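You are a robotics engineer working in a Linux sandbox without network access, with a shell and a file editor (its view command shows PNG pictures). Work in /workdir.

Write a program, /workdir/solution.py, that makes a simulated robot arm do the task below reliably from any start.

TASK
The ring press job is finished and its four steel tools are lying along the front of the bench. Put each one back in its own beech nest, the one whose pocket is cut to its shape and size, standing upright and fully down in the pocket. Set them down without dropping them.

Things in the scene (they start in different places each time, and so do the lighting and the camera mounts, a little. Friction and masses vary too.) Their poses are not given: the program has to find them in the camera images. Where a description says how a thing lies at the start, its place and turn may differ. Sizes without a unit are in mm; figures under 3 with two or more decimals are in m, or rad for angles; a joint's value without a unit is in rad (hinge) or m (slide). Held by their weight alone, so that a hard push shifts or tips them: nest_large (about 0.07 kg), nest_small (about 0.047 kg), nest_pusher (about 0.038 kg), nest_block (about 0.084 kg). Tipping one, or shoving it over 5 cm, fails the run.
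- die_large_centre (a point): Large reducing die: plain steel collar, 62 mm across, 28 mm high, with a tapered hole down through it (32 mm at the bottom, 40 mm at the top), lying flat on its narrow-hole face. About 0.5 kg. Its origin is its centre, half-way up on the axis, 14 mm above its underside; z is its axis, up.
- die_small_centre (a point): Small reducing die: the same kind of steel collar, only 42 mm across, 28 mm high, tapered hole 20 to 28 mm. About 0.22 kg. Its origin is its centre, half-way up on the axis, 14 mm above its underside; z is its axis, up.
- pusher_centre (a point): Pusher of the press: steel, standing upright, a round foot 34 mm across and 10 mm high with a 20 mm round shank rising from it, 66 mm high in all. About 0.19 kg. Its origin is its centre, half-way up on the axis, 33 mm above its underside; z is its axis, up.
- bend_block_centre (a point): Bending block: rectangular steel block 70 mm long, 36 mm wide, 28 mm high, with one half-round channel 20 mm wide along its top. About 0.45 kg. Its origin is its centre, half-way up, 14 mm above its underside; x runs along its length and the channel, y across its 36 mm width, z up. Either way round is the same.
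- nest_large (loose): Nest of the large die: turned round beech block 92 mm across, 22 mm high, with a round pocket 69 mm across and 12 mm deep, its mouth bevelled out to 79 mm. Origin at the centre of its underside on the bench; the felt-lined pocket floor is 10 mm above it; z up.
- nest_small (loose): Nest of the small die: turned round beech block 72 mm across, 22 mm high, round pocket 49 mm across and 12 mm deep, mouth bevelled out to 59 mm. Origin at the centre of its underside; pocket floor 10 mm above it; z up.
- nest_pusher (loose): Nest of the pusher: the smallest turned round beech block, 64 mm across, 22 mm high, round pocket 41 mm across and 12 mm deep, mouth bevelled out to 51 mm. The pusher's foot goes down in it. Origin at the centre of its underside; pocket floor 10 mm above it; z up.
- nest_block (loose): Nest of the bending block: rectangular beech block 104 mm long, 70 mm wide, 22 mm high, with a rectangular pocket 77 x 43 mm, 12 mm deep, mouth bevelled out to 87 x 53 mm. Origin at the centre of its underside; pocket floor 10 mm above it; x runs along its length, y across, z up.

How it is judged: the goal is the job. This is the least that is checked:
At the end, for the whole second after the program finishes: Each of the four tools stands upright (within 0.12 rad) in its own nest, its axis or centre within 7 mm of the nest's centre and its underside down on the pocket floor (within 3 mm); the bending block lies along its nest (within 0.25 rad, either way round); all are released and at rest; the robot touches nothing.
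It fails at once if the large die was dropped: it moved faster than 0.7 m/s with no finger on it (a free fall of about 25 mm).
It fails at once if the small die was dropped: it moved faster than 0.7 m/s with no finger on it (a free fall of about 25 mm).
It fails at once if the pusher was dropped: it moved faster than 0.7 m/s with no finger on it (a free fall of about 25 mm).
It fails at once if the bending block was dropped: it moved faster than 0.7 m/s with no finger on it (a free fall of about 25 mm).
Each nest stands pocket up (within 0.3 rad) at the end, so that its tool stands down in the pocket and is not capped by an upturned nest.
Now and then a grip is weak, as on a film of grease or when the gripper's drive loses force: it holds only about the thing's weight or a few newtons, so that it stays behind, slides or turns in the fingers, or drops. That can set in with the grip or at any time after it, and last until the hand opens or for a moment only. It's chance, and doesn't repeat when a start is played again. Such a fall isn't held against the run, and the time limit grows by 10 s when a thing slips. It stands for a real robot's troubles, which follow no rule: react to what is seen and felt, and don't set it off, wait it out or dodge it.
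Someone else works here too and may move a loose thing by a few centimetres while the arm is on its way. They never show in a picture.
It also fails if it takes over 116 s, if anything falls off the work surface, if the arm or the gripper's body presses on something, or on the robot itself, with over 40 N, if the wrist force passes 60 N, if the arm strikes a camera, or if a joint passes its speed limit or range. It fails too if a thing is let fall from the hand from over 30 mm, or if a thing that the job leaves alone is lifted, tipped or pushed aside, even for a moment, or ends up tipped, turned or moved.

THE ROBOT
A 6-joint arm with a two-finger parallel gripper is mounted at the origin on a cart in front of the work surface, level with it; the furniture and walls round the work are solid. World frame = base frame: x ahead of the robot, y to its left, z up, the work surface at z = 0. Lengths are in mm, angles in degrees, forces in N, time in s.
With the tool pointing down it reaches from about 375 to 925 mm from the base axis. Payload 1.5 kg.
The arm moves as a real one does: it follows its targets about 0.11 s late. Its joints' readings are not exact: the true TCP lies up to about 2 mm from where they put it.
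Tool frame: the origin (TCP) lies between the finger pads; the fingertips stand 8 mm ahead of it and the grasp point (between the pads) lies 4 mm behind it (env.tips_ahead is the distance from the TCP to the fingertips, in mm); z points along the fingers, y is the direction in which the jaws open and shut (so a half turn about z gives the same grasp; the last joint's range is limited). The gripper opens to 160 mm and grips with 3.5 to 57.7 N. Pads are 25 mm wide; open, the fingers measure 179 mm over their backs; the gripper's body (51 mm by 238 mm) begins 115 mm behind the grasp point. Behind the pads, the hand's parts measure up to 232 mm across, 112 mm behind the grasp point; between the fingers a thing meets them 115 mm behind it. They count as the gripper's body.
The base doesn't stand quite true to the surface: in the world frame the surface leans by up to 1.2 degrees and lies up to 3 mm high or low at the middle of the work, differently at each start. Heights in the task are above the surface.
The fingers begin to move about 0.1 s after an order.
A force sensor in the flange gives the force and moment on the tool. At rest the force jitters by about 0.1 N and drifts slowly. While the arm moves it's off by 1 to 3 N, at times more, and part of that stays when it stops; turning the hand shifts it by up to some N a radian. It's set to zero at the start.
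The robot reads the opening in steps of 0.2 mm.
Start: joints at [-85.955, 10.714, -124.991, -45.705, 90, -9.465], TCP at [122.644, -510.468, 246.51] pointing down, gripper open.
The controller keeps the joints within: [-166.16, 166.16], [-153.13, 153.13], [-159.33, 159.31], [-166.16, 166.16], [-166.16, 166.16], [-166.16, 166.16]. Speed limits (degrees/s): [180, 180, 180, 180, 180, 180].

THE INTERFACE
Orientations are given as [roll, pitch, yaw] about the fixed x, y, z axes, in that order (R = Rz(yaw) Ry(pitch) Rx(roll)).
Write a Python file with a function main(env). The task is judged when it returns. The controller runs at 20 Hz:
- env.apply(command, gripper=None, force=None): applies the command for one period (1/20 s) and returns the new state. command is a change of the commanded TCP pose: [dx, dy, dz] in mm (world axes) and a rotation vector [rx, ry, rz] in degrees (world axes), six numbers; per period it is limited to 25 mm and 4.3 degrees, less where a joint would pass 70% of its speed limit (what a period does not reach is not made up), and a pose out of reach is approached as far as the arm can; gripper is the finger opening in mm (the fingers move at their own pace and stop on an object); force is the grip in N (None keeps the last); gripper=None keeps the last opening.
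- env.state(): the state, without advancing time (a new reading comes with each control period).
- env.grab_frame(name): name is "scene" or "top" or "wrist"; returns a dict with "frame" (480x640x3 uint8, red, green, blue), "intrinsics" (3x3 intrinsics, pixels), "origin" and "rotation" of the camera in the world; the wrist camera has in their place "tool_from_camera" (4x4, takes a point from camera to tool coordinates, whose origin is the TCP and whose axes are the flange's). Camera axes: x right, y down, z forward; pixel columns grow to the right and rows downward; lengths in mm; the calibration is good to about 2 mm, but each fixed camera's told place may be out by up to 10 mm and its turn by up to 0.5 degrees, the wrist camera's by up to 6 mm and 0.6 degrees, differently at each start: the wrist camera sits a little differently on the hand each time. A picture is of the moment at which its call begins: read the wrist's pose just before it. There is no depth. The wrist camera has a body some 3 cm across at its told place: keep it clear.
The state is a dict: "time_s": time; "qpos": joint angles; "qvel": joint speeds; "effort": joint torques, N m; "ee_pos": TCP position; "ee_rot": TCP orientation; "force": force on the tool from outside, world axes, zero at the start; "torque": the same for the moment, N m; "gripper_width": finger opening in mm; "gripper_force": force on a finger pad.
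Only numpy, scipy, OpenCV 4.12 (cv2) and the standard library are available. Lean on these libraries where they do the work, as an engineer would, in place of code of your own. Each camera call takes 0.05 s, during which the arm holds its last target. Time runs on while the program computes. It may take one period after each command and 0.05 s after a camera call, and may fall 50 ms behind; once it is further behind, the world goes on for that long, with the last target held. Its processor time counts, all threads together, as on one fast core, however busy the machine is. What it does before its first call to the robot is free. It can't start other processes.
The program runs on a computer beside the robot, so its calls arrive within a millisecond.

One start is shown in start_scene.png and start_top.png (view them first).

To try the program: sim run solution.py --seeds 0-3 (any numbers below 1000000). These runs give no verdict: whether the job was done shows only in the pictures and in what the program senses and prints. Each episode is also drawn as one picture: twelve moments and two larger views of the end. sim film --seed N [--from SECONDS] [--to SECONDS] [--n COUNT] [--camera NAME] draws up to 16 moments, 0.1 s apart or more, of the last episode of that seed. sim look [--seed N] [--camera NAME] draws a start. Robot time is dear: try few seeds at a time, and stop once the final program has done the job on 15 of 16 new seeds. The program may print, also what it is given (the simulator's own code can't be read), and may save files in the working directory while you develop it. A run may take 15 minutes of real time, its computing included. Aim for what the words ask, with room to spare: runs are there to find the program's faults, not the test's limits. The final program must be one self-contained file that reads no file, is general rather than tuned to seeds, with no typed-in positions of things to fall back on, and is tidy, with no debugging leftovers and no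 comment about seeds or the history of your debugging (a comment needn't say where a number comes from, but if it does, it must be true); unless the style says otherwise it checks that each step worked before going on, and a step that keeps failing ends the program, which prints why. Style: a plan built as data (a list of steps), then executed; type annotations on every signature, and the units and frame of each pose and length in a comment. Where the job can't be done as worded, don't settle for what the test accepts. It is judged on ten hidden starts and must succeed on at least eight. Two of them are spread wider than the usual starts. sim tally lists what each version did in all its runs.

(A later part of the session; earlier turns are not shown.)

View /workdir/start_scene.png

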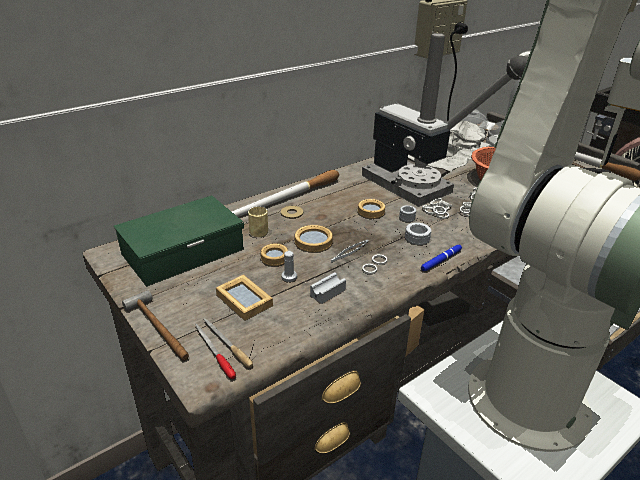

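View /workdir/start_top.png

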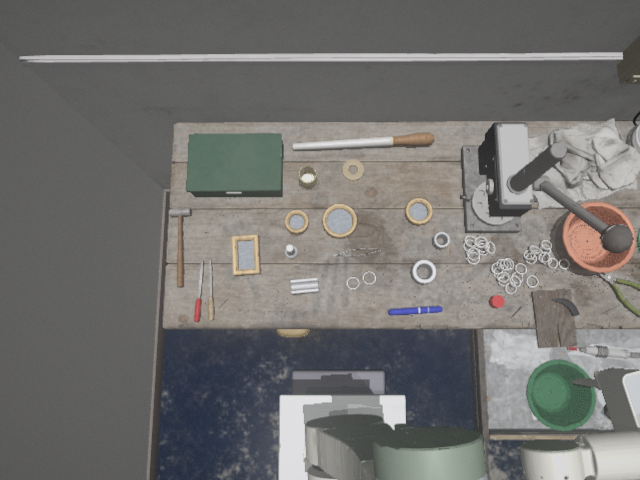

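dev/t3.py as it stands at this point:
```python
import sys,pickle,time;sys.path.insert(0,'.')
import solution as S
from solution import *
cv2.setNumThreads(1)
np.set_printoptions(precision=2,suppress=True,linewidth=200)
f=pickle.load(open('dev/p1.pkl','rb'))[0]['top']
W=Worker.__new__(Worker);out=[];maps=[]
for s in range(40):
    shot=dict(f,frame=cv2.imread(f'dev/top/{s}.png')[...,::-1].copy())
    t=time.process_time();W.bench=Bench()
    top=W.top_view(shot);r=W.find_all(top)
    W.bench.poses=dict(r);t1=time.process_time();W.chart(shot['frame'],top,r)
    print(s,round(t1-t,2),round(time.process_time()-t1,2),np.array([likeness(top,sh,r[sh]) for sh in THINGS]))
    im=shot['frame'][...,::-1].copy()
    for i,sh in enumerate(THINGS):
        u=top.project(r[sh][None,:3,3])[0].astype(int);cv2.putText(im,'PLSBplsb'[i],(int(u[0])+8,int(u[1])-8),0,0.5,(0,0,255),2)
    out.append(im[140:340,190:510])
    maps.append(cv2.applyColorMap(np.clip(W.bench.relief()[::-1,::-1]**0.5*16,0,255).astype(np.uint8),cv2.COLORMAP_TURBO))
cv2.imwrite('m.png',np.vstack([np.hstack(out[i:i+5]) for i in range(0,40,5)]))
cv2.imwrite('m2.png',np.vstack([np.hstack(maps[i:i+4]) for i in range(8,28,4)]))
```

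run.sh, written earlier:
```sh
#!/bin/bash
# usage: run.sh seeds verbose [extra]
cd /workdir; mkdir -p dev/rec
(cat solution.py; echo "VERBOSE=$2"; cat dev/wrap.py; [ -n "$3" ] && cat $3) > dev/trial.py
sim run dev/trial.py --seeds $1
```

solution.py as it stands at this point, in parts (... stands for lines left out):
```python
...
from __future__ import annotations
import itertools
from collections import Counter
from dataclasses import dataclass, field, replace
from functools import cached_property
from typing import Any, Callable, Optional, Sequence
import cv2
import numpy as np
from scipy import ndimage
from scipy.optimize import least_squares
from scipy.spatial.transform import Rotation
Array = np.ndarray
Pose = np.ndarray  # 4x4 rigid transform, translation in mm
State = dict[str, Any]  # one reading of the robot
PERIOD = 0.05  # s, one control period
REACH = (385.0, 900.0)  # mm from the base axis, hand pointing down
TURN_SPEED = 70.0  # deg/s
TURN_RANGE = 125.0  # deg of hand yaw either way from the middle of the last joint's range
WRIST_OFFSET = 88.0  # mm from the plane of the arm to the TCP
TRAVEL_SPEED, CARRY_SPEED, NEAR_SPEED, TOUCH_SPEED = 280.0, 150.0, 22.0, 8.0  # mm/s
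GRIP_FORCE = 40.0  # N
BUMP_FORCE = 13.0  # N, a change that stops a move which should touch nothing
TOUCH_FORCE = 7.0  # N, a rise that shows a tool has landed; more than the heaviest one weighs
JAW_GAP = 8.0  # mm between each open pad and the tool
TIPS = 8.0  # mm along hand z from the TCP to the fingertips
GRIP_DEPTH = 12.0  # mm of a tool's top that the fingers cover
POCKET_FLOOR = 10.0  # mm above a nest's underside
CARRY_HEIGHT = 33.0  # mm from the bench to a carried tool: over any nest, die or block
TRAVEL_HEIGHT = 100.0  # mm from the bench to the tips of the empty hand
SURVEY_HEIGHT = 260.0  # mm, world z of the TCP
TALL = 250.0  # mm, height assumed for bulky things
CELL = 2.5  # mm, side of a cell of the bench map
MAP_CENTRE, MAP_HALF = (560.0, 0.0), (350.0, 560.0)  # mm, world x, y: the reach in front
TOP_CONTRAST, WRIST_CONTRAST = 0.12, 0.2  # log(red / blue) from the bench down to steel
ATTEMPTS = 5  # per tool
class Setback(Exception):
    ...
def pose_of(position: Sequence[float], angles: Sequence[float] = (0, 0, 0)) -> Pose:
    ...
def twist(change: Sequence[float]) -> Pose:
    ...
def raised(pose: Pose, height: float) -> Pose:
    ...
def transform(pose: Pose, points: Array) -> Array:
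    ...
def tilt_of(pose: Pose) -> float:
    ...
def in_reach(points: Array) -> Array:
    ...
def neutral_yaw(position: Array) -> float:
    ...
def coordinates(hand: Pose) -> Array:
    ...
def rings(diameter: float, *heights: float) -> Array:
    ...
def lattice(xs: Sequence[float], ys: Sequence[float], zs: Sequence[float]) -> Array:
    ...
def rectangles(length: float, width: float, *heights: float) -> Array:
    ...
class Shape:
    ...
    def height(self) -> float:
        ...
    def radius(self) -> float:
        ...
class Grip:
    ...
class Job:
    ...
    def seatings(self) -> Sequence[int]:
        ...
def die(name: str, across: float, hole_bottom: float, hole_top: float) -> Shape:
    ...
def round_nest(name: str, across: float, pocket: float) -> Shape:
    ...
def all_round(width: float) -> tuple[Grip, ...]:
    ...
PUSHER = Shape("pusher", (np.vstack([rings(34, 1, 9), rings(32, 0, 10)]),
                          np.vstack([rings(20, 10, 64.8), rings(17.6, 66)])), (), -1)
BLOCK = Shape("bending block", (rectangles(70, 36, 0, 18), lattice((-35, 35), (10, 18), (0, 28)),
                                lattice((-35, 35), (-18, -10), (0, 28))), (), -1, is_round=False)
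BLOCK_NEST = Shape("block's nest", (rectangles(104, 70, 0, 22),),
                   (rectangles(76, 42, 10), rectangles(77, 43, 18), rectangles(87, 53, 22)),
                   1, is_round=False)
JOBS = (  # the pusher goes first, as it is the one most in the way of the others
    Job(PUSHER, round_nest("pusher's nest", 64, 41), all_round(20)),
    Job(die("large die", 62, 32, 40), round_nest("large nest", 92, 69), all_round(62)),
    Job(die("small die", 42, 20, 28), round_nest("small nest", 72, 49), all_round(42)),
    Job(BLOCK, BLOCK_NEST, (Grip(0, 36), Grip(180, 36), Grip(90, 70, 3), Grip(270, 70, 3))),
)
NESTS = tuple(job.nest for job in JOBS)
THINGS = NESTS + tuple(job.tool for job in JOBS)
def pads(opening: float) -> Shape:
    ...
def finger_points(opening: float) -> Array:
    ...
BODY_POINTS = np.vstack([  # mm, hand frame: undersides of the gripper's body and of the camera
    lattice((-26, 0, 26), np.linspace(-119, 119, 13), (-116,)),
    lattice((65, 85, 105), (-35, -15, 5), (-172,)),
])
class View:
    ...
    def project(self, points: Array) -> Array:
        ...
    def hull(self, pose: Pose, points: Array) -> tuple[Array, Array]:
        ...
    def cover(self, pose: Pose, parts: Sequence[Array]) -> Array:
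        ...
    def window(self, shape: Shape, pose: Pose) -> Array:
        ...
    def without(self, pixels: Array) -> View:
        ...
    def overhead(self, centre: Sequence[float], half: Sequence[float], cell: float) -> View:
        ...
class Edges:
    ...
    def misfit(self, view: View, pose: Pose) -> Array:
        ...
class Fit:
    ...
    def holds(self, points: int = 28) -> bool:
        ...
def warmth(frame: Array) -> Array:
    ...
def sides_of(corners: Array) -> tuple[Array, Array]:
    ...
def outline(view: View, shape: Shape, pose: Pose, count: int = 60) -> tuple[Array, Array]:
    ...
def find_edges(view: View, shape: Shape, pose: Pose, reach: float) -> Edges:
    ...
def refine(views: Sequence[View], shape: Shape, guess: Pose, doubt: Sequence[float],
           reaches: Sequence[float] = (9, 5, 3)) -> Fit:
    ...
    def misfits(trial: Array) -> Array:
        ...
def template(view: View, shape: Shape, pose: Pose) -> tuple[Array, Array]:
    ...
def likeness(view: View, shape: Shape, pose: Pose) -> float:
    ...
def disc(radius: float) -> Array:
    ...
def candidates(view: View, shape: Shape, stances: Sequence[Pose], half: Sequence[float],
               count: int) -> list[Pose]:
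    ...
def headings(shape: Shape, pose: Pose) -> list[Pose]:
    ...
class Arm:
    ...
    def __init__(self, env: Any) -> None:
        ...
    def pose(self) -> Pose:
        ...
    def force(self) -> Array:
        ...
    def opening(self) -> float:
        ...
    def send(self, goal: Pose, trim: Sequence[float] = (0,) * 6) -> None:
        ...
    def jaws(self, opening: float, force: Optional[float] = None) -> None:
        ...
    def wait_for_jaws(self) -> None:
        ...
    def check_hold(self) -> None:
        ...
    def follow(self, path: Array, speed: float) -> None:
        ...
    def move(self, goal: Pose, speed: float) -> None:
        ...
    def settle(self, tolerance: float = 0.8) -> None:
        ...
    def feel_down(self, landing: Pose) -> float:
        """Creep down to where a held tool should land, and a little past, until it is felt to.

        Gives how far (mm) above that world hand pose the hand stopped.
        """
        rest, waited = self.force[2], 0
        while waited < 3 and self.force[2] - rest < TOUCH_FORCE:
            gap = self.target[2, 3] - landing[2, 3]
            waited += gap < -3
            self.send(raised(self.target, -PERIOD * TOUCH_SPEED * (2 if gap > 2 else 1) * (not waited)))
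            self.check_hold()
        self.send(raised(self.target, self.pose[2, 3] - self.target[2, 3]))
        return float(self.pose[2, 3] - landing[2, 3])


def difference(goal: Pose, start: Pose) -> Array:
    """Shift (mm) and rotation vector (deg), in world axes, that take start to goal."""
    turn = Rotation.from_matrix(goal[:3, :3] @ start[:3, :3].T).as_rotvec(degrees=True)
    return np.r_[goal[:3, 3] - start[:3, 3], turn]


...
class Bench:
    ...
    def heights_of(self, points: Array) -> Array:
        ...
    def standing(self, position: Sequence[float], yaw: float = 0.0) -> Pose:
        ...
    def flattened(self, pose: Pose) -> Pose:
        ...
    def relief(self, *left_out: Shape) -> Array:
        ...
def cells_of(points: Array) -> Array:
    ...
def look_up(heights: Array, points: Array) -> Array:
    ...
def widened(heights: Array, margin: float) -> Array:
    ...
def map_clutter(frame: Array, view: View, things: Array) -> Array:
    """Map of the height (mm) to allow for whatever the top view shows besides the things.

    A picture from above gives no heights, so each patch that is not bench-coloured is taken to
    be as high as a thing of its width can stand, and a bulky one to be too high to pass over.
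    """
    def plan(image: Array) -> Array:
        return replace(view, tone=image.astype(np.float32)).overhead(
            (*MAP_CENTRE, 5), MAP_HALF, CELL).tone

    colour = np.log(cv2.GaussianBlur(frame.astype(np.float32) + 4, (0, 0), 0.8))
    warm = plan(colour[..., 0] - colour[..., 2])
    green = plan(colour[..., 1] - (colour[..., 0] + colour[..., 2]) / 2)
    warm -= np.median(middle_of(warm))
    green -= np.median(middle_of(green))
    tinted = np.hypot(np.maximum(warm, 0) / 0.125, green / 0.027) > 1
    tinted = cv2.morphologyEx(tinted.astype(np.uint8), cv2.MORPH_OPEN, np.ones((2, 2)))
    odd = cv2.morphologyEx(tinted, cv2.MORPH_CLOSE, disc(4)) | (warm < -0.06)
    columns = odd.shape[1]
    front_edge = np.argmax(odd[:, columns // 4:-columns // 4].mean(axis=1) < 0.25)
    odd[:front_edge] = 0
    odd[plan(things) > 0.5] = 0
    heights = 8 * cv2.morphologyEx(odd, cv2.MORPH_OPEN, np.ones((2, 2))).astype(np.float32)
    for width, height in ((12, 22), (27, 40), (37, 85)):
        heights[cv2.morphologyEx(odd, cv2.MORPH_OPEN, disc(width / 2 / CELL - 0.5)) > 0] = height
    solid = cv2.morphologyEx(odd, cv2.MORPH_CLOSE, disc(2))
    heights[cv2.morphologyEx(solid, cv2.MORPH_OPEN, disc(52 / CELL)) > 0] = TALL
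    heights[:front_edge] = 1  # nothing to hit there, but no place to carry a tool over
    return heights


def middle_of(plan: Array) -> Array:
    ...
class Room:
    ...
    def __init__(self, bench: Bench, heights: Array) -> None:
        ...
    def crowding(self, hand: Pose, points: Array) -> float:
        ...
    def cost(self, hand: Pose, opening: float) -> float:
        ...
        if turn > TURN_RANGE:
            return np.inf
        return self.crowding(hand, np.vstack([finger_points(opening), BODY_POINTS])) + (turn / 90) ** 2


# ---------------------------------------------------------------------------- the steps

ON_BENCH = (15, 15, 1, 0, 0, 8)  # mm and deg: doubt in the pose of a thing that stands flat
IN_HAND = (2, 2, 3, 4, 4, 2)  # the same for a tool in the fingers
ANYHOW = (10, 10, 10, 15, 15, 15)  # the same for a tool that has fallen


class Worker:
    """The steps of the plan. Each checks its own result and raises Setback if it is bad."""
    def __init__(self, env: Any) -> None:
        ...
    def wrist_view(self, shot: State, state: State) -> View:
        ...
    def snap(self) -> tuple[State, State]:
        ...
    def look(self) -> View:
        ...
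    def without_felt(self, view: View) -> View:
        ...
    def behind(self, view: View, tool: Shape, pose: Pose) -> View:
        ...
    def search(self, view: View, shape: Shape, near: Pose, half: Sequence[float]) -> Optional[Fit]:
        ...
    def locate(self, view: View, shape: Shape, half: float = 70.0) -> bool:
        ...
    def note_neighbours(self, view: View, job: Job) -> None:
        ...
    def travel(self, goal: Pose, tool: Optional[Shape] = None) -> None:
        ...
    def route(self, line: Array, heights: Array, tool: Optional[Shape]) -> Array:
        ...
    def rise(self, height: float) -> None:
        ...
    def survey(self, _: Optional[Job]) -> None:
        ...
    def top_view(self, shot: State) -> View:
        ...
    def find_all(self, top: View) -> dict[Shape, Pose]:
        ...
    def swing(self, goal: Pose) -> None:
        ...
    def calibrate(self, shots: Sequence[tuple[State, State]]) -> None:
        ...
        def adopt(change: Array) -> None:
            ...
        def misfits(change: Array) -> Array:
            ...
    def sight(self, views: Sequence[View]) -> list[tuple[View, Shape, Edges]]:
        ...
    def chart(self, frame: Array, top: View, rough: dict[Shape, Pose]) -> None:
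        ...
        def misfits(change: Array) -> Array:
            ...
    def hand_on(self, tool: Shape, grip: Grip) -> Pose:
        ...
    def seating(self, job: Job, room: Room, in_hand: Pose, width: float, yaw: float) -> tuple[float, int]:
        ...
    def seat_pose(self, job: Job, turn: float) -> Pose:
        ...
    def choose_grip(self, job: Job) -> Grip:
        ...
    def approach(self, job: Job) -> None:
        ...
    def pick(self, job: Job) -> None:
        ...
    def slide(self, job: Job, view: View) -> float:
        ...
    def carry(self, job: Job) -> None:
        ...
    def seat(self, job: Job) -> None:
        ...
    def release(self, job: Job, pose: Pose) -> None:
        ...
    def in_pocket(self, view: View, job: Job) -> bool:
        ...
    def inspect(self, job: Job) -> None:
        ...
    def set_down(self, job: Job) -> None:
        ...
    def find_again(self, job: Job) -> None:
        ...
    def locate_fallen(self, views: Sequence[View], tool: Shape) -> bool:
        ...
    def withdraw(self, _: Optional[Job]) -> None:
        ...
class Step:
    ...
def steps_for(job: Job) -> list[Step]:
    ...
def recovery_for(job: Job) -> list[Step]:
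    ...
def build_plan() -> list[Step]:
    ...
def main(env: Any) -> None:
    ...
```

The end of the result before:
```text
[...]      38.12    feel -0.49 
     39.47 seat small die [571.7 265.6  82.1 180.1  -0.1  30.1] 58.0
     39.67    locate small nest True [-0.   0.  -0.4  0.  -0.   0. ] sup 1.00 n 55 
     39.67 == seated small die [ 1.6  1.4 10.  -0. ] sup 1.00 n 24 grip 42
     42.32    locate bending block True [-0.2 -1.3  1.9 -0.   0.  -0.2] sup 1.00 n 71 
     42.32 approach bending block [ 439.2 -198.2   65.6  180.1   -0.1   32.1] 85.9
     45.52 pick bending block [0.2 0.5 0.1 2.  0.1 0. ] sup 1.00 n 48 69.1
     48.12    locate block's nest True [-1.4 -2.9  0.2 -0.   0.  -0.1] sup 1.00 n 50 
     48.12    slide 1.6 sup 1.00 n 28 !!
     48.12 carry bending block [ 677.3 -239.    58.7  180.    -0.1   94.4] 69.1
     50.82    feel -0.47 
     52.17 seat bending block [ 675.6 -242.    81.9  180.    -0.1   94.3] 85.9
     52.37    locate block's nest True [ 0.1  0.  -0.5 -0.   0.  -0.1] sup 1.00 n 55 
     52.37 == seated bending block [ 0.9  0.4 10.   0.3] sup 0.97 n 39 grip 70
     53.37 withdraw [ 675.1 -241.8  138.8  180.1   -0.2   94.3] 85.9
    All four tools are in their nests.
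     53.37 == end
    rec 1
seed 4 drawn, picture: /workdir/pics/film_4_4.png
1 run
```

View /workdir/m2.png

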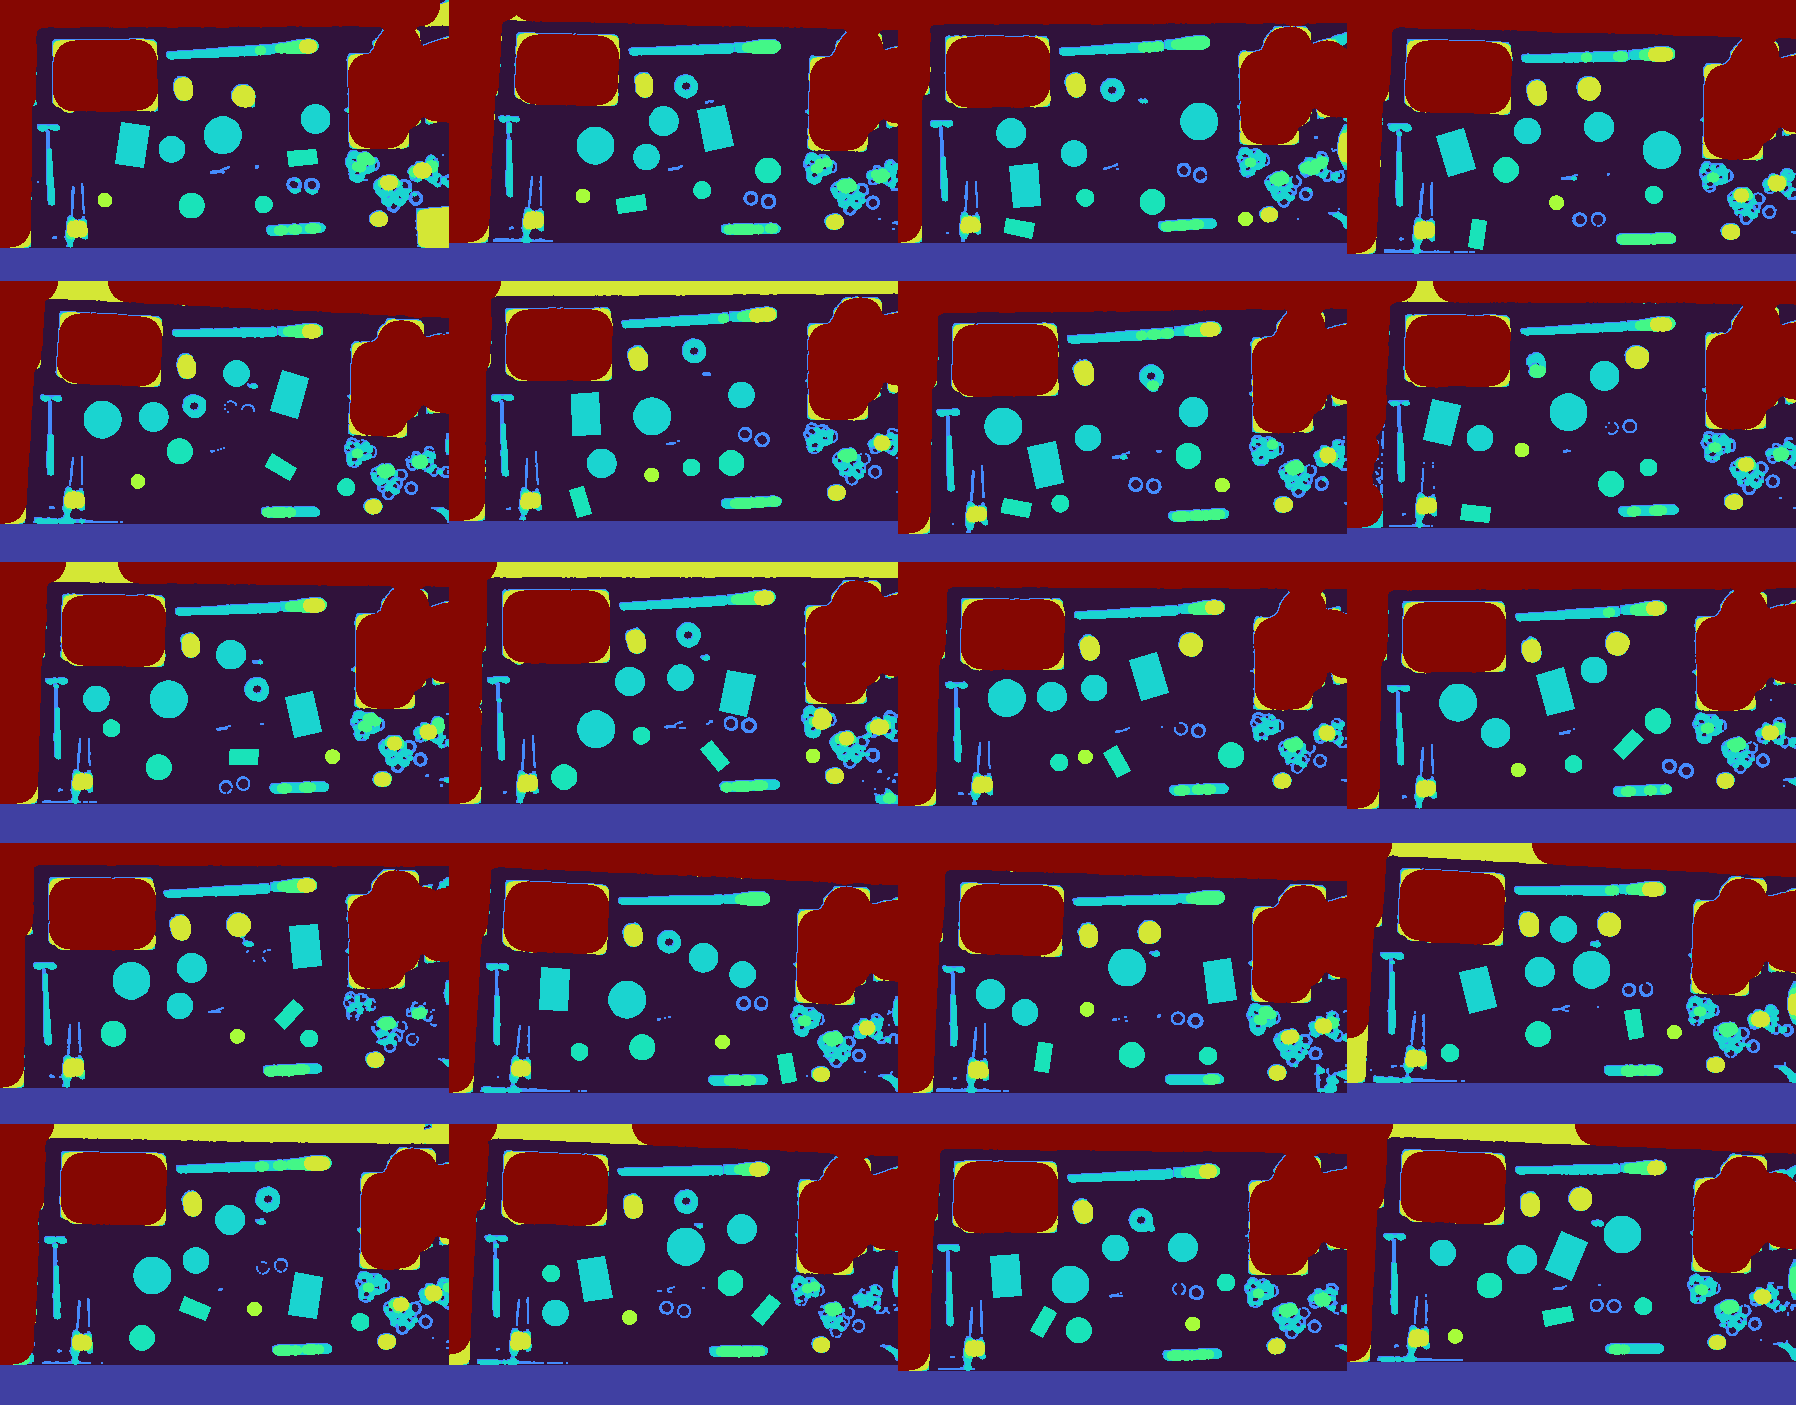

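```bash
cd /workdir; cat > dev/crop.py <<'E'
import sys,pickle,glob,cv2,numpy as np
rows=[]
for r in sys.argv[2:]:
    d=pickle.load(open(glob.glob(f'dev/rec/{r}_*')[0],'rb'))
    for key in sys.argv[1].split(','):
        ims=[cv2.resize(f['frame'][170:370,245:445,::-1],None,fx=2.2,fy=2.2,interpolation=cv2.INTER_CUBIC) for tag,n,st,f in d['shots'] if tag.startswith(key)][-4:]
        rows.append(np.hstack(ims+[ims[0]*0]*(4-len(ims))))
cv2.imwrite('m.png',np.vstack(rows))
E
python3 dev/crop.py pick,carry,inspect 1;  python3 -c "
import pickle,glob,numpy as np
np.set_printoptions(precision=1,suppress=True)
d=pickle.load(open(glob.glob('dev/rec/1_*')[0],'rb'))
for tag,s in d['log']:
    if 15.8<s['time_s']<17.3 or 26.4<s['time_s']<27.4: print(round(s['time_s'],2),np.array(s['ee_pos']),np.array(s['force']),round(s['gripper_width'],1))
"
```

View /workdir/m.png

View /workdir/pics/film_4_4.png

```text
15.85 [576.7  70.   78.8] [ 4.4 -0.6 -1.1] 19.0
15.9 [576.7  70.   78. ] [ 4.6 -0.8 -1.4] 19.0
15.95 [576.7  70.   77.2] [ 4.7 -0.6 -2.2] 19.0
16.0 [576.7  70.   76.4] [ 4.4 -0.7 -2.1] 19.0
16.05 [576.6  70.   75.6] [ 4.2 -0.5 -2.3] 19.0
16.1 [576.5  69.9  75. ] [ 4.2 -0.7 -2.1] 19.0
16.15 [576.6  69.9  74.7] [ 4.1 -0.6 -1.5] 19.0
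16.2 [576.7  69.9  74.4] [ 3.8 -0.4 -2.1] 19.0
16.25 [576.8  69.9  74.1] [ 3.6 -0.7 -2.1] 19.0
16.3 [576.8  69.9  73.7] [ 4.  -1.  -2.2] 19.0
16.35 [576.8  69.9  73.3] [ 3.9 -1.  -2.2] 19.0
16.4 [576.8  69.9  72.9] [ 4.3 -0.7 -1.5] 19.0
16.45 [576.8  69.9  72.5] [ 4.3 -0.4 -1.6] 19.0
16.5 [576.8  69.9  72.1] [ 4.6 -0.2 -1.4] 19.0
16.55 [576.9  69.8  71.9] [ 4.5 -0.7 -0.6] 19.0
16.6 [577.4  69.9  71.9] [ 4.6 -0.6  1.5] 19.0
16.65 [577.6  69.9  71.8] [ 4.  -0.2  3. ] 19.0
16.7 [577.7  69.9  71.8] [ 3.8 -0.3  3.9] 19.0
16.75 [577.7  69.9  71.8] [ 3.6 -0.5  4.1] 19.0
16.8 [577.7  69.9  71.8] [ 3.9 -0.3  3.7] 19.0
16.85 [577.6  69.9  71.8] [ 5.1 -0.4  1.7] 19.0
16.9 [577.1  69.8  71.6] [ 4.5 -0.6  0.5] 23.4
16.95 [576.4  69.9  71.1] [ 4.2 -0.3  0.1] 30.9
17.0 [576.1  69.9  71. ] [ 4.1 -0.3  0.1] 34.3
17.05 [576.3  69.9  71.1] [ 4.8 -0.3  0.4] 35.4
17.1 [576.3  69.9  71.2] [ 4.3 -0.3 -0. ] 35.8
17.15 [576.3  69.9  71.3] [ 4.4 -0.3  0.1] 35.8
17.2 [576.4  69.9  71.5] [ 4.2 -0.3  0.2] 36.0
17.25 [576.4  69.9  71.5] [ 4.7 -0.7  0.2] 36.0
26.41 [ 674.  -118.7   38.6] [ 2.8 -1.  -6.2] 61.2
26.46 [ 674.  -118.7   37.8] [ 2.4 -0.7 -5.8] 61.2
26.51 [ 673.9 -118.7   37.1] [ 2.4 -0.8 -5.8] 61.2
26.56 [ 673.8 -118.7   36.4] [ 2.9 -1.3 -6. ] 61.2
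26.61 [ 673.9 -118.7   36. ] [ 3.  -1.  -5.4] 61.2
26.66 [ 674.  -118.7   35.8] [ 3.  -0.7 -5.8] 61.2
26.71 [ 674.2 -118.8   35.6] [ 3.  -0.7 -5.4] 61.2
26.76 [ 674.3 -118.8   35.4] [ 2.7 -0.7 -4.2] 61.2
26.81 [ 674.7 -119.    35.4] [ 2.2 -0.4 -2.8] 61.2
26.86 [ 675.  -119.1   35.4] [ 2.1 -0.6 -1.5] 61.2
26.91 [ 675.4 -119.2   35.3] [1.5 0.2 0.2] 61.2
26.96 [ 675.7 -119.3   35.3] [ 1.2 -0.1  2. ] 61.2
27.01 [ 676.1 -119.4   35.3] [1.  0.1 4. ] 61.2
27.06 [ 676.1 -119.4   35.3] [ 3.8 -0.7  0.6] 61.2
27.11 [ 675.6 -119.3   35.3] [ 3.5 -0.8 -1.5] 61.2
27.16 [ 675.2 -119.1   35.5] [ 3.   0.  -0.1] 65.5
27.21 [ 675.4 -119.1   35.9] [ 3.7 -0.5  0.6] 72.9
27.26 [ 675.3 -119.1   35.9] [ 3.4 -0.7  0.6] 76.2
27.31 [ 674.9 -119.    35.6] [ 3.3 -0.6  0.1] 77.4
27.36 [ 674.6 -118.9   35.4] [ 3.5 -0.5  0.4] 77.8
```

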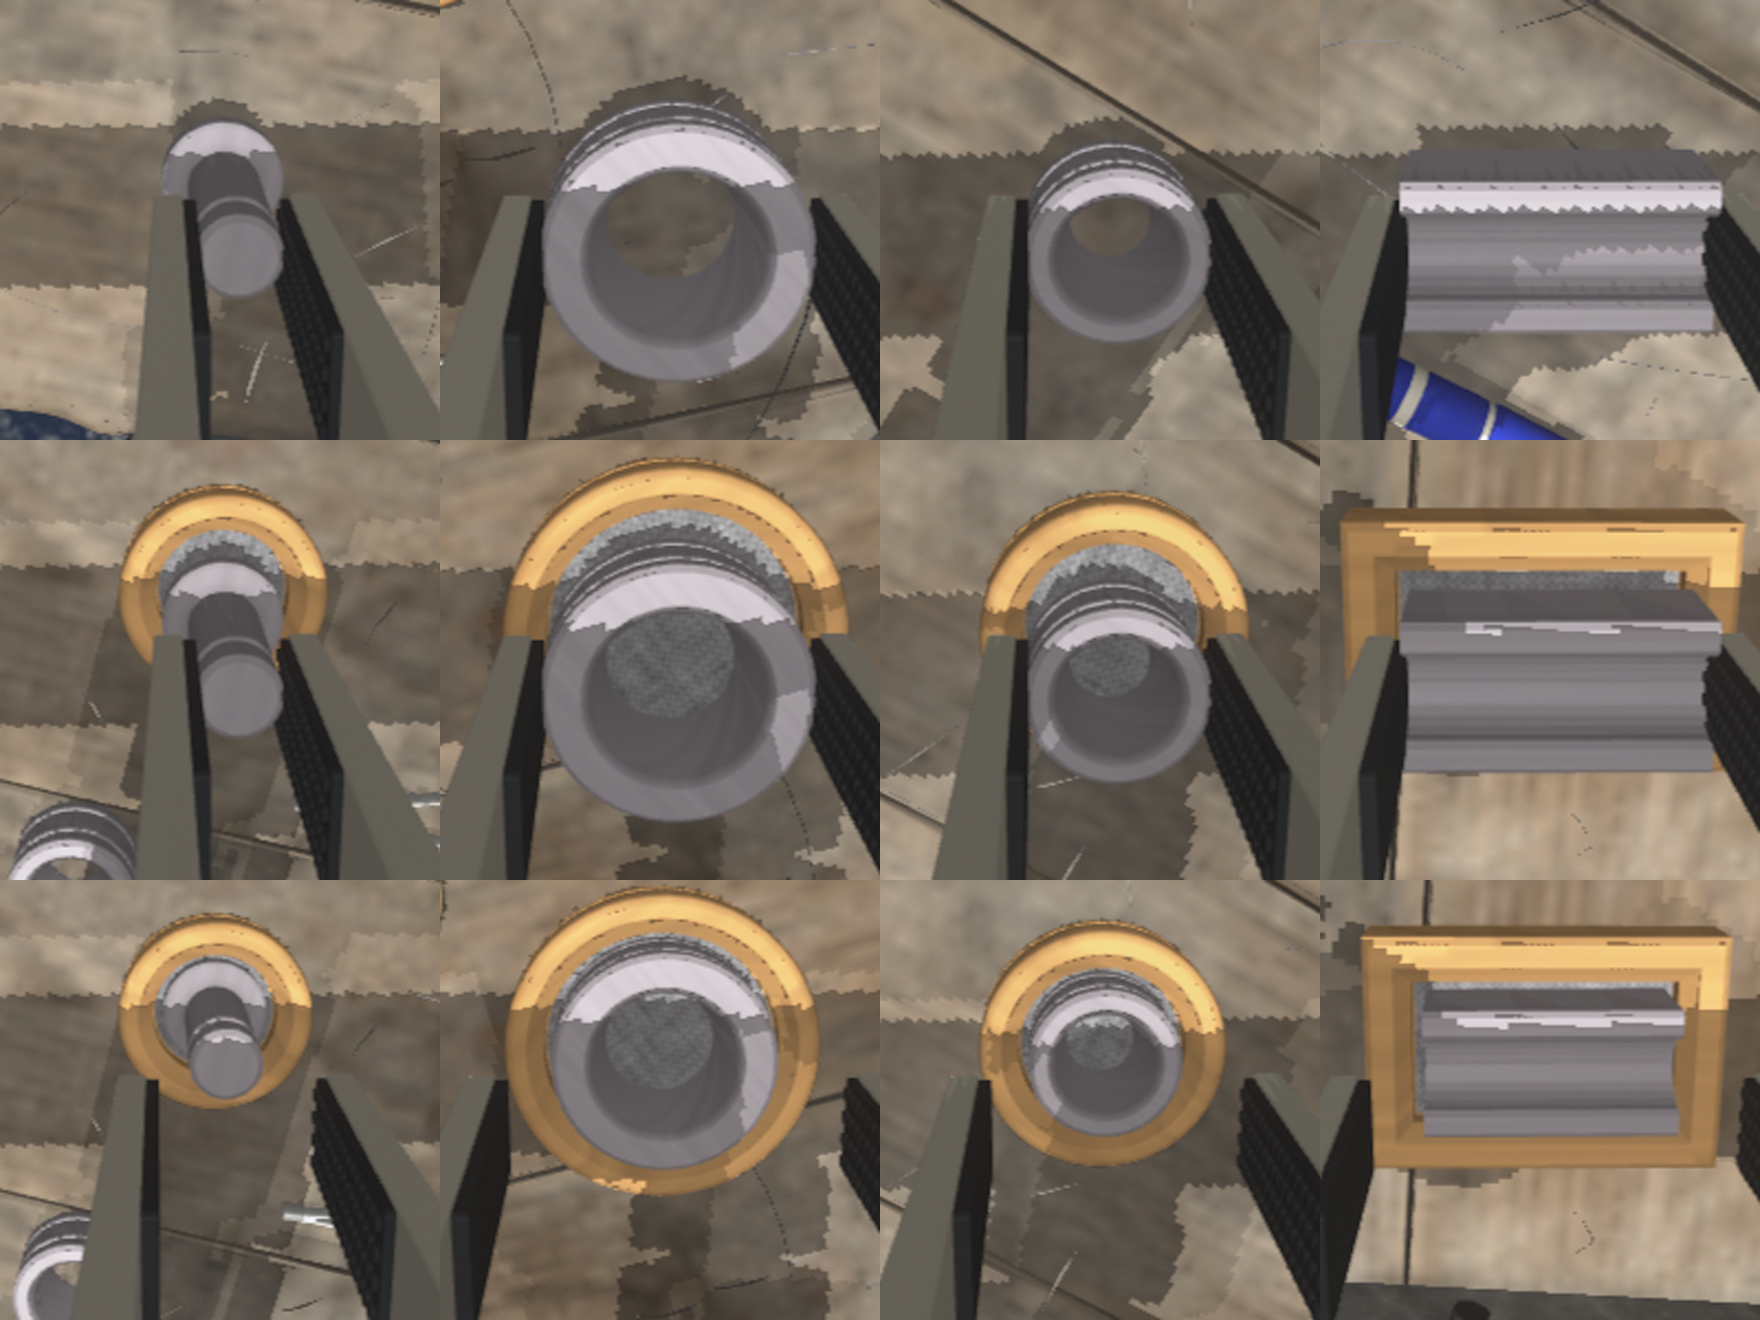

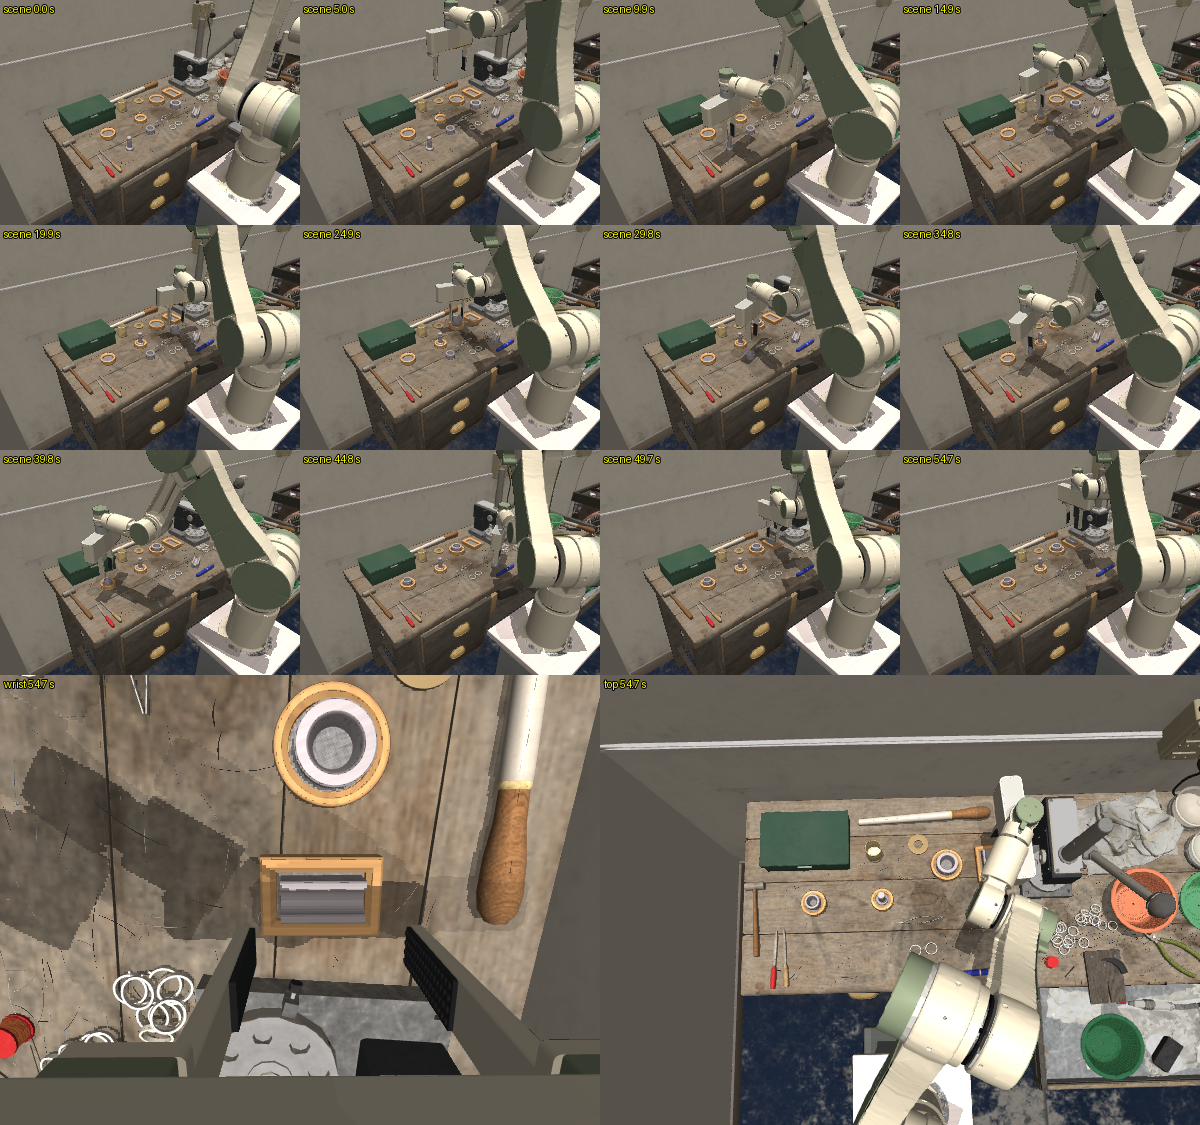

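```bash
cd /workdir; cat > dev/ed.py <<'E'
s=open('solution.py').read()
def rep(a,b):
    global s
    assert s.count(a)==1,(s.count(a),a); s=s.replace(a,b)
def between(a,b,new):
    global s
    i=s.index(a);j=s.index(b,i) if b else len(s); s=s[:i]+new+s[j:]
def save(): open('solution.py','w').write(s)
E
python3 - <<'E'
exec(open('dev/ed.py').read())
between("    warm -= np.median","    columns = odd.shape",'''    light = plan(colour.mean(axis=2))
    warm, green, light = (layer - np.median(middle_of(layer)) for layer in (warm, green, light))
    tinted = np.hypot(np.maximum(warm, 0) / 0.125, green / 0.027) > 1
    tinted = cv2.morphologyEx(tinted.astype(np.uint8), cv2.MORPH_OPEN, np.ones((2, 2)))
    glint = (light > 0.25) & (cv2.dilate(tinted, disc(4)) > 0)
    odd = cv2.morphologyEx(tinted | glint, cv2.MORPH_CLOSE, disc(2)) | (warm < -0.06)
''')
rep("TOUCH_FORCE = 7.0  # N, a rise that shows a tool has landed; more than the heaviest one weighs","TOUCH_FORCE = 2.8  # N, a rise that shows a tool has landed")
between("        rest, waited =","def difference",'''        rest, waited = self.force[2], 0
        while waited < 3:
            gap = self.target[2, 3] - landing[2, 3]
            brisk = 2 if gap > 2 else 1  # the force reading is rougher at the higher speed
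            if self.force[2] - rest > TOUCH_FORCE * brisk:
                break
            waited += gap < -3
            self.send(raised(self.target, -PERIOD * TOUCH_SPEED * brisk * (not waited)))
            self.check_hold()
        stop = raised(self.target, self.pose[2, 3] - self.target[2, 3])
        for _ in range(3):
            self.send(stop)
        return float(stop[2, 3] - landing[2, 3])


''')
rep("ON_BENCH = (15, 15, 1, 0, 0, 8)","ON_BENCH = (15, 15, 0.7, 0, 0, 8)")
save()
E
OMP_NUM_THREADS=1 python3 dev/t3.py >/dev/null; dev/run.sh 20-25 0
```

View /workdir/m2.png

```text
seed 20: ran (55.28 s, 1.63 s of it while the program computed)
  peaks (forces smoothed over 0.04 s; joint_speed as a share of its limit): {'wrist_N': 6.16, 'joint_speed': 0.42}; upsets: ['die_large was moved 26 mm at 12.5 s']
  printed:
     17.43 == seated pusher [ 0.9  0.4 10.   0. ] sup 1.00 n 26 grip 20
     19.08    locate large die True [-21.1  15.8  -3.9  -0.    0.    0. ] sup 0.12 n 14 !!
     28.78 == seated large die [ 0.6  0.5 10.   0. ] sup 1.00 n 28 grip 62
     37.83    slide 4.1 sup 1.00 n 18 !!
     41.58 == seated small die [ 1.1  0.3 10.   0. ] sup 1.00 n 26 grip 42
     48.68    slide 2.1 sup 1.00 n 28 !!
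     52.93 == seated bending block [ 0.3  0.4 10.   0. ] sup 1.00 n 39 grip 70
    All four tools are in their nests.
     53.93 == end
    rec 3
seed 21: ran (57.84 s, 1.44 s of it while the program computed)
  peaks (forces smoothed over 0.04 s; joint_speed as a share of its limit): {'wrist_N': 5.54, 'joint_speed': 0.28}
  printed:
     18.12 == seated pusher [ 1.7 -0.2 10.  -0. ] sup 1.00 n 25 grip 20
     28.63 == seated large die [ 1.5  0.2 10.  -0. ] sup 1.00 n 29 grip 62
     40.94 == seated small die [ 1.9  0.1 10.  -0. ] sup 1.00 n 25 grip 42
     55.49 == seated bending block [ 1.1  0.1 10.  -0.4] sup 0.93 n 25 grip 36
    All four tools are in their nests.
     56.49 == end
    rec 2
seed 22: ran (58.89 s, 1.54 s of it while the program computed)
  peaks (forces smoothed over 0.04 s; joint_speed as a share of its limit): {'wrist_N': 5.71, 'joint_speed': 0.37}
  printed:
     17.18 == seated pusher [ 0.7  0.4 10.  -0. ] sup 1.00 n 26 grip 20
     28.43 == seated large die [ 1.3  0.5 10.   0. ] sup 1.00 n 29 grip 62
     42.09 == seated small die [ 0.8  0.8 10.  -0. ] sup 1.00 n 26 grip 42
     52.74    slide 1.9 sup 1.00 n 28 !!
     56.54 == seated bending block [-1.3  1.6 10.  -0. ] sup 1.00 n 32 grip 70
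    All four tools are in their nests.
     57.54 == end
    rec 4
seed 23: ran (72.32 s, 1.67 s of it while the program computed)
  peaks (forces smoothed over 0.04 s; joint_speed as a share of its limit): {'wrist_N': 5.67, 'joint_speed': 0.29}; upsets: ['die_large was moved 27 mm at 5.0 s']
  printed:
     11.88 !! pick pusher it slipped out of the fingers
    Trying again after pick (pusher): it slipped out of the fingers.
     14.63    locate pusher's nest False [0. 0. 0. 0. 0. 0.] sup 0.00 n 0 !!
     14.63    locate pusher's nest False [0. 0. 0. 0. 0. 0.] sup 0.00 n 0 !!
     25.33    feel -2.74 !!
     26.88 == seated pusher [ 1.8  0.1 10.   0. ] sup 1.00 n 26 grip 20
     28.84    locate small die False [0. 0. 0. 0. 0. 0.] sup 0.05 n 2 !!
     38.14 == seated large die [ 1.2 -0.1 10.   0. ] sup 1.00 n 29 grip 62
     50.35 == seated small die [ 1.5  0.1 10.   0. ] sup 1.00 n 27 grip 42
     54.80 !! pick bending block it slipped out of the fingers
    Trying again after pick (bending block): it slipped out of the fingers.
     58.20    locate block's nest False [0. 0. 0. 0. 0. 0.] sup 0.00 n 0 !!
     58.27    locate block's nest False [0. 0. 0. 0. 0. 0.] sup 0.00 n 0 !!
     69.97 == seated bending block [ 0.7 -0.  10.  -0.2] sup 0.91 n 31 grip 36
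    All four tools are in their nests.
     70.97 == end
    rec 5
seed 24: ran (63.26 s, 1.61 s of it while the program computed)
  peaks (forces smoothed over 0.04 s; joint_speed as a share of its limit): {'wrist_N': 4.97, 'joint_speed': 0.35}; upsets: ['die_large was moved 35 mm at 19.1 s']
  printed:
     10.87 !! pick pusher it slipped out of the fingers
    Trying again after pick (pusher): it slipped out of the fingers.
     13.62    locate pusher's nest False [0. 0. 0. 0. 0. 0.] sup 1.00 n 15 !!
     13.62    locate pusher's nest False [0. 0. 0. 0. 0. 0.] sup 0.12 n 8 !!
     22.00    feel 3.12 !!
     23.55 == seated pusher [-1.1  0.2 10.  -0. ] sup 1.00 n 27 grip 20
     25.40    locate large die True [-31.1 -15.6  -0.5   0.    0.   -0. ] sup 0.05 n 5 !!
     35.15 == seated large die [ 1.2  0.4 10.  -0. ] sup 1.00 n 29 grip 62
     49.61 == seated small die [ 0.6  0.1 10.   0. ] sup 1.00 n 26 grip 42
     60.91 == seated bending block [ 0.2 -0.  10.   0.2] sup 0.82 n 18 grip 36
    All four tools are in their nests.
     61.91 == end
    rec 6
seed 25: ran (65.62 s, 1.62 s of it while the program computed)
  peaks (forces smoothed over 0.04 s; joint_speed as a share of its limit): {'wrist_N': 6.33, 'joint_speed': 0.36}
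  printed:
     11.51 !! pick pusher it slipped out of the fingers
    Trying again after pick (pusher): it slipped out of the fingers.
     24.80 == seated pusher [ 1.4  1.  10.  -0. ] sup 1.00 n 25 grip 20
     35.95 == seated large die [ 1.4  0.4 10.   0. ] sup 1.00 n 28 grip 62
     50.12 == seated small die [ 1.5  1.1 10.   0. ] sup 1.00 n 27 grip 42
     63.37 == seated bending block [ 0.7  0.3 10.   0.1] sup 0.86 n 18 grip 36
    All four tools are in their nests.
     64.32 == end
    rec 7
seed 20 drawn, picture: /workdir/pics/film_10_20.png
seed 21 drawn, picture: /workdir/pics/film_10_21.png
seed 22 drawn, picture: /workdir/pics/film_10_22.png
seed 23 drawn, picture: /workdir/pics/film_10_23.png
seed 24 drawn, picture: /workdir/pics/film_10_24.png
seed 25 drawn, picture: /workdir/pics/film_10_25.png
6 run
```

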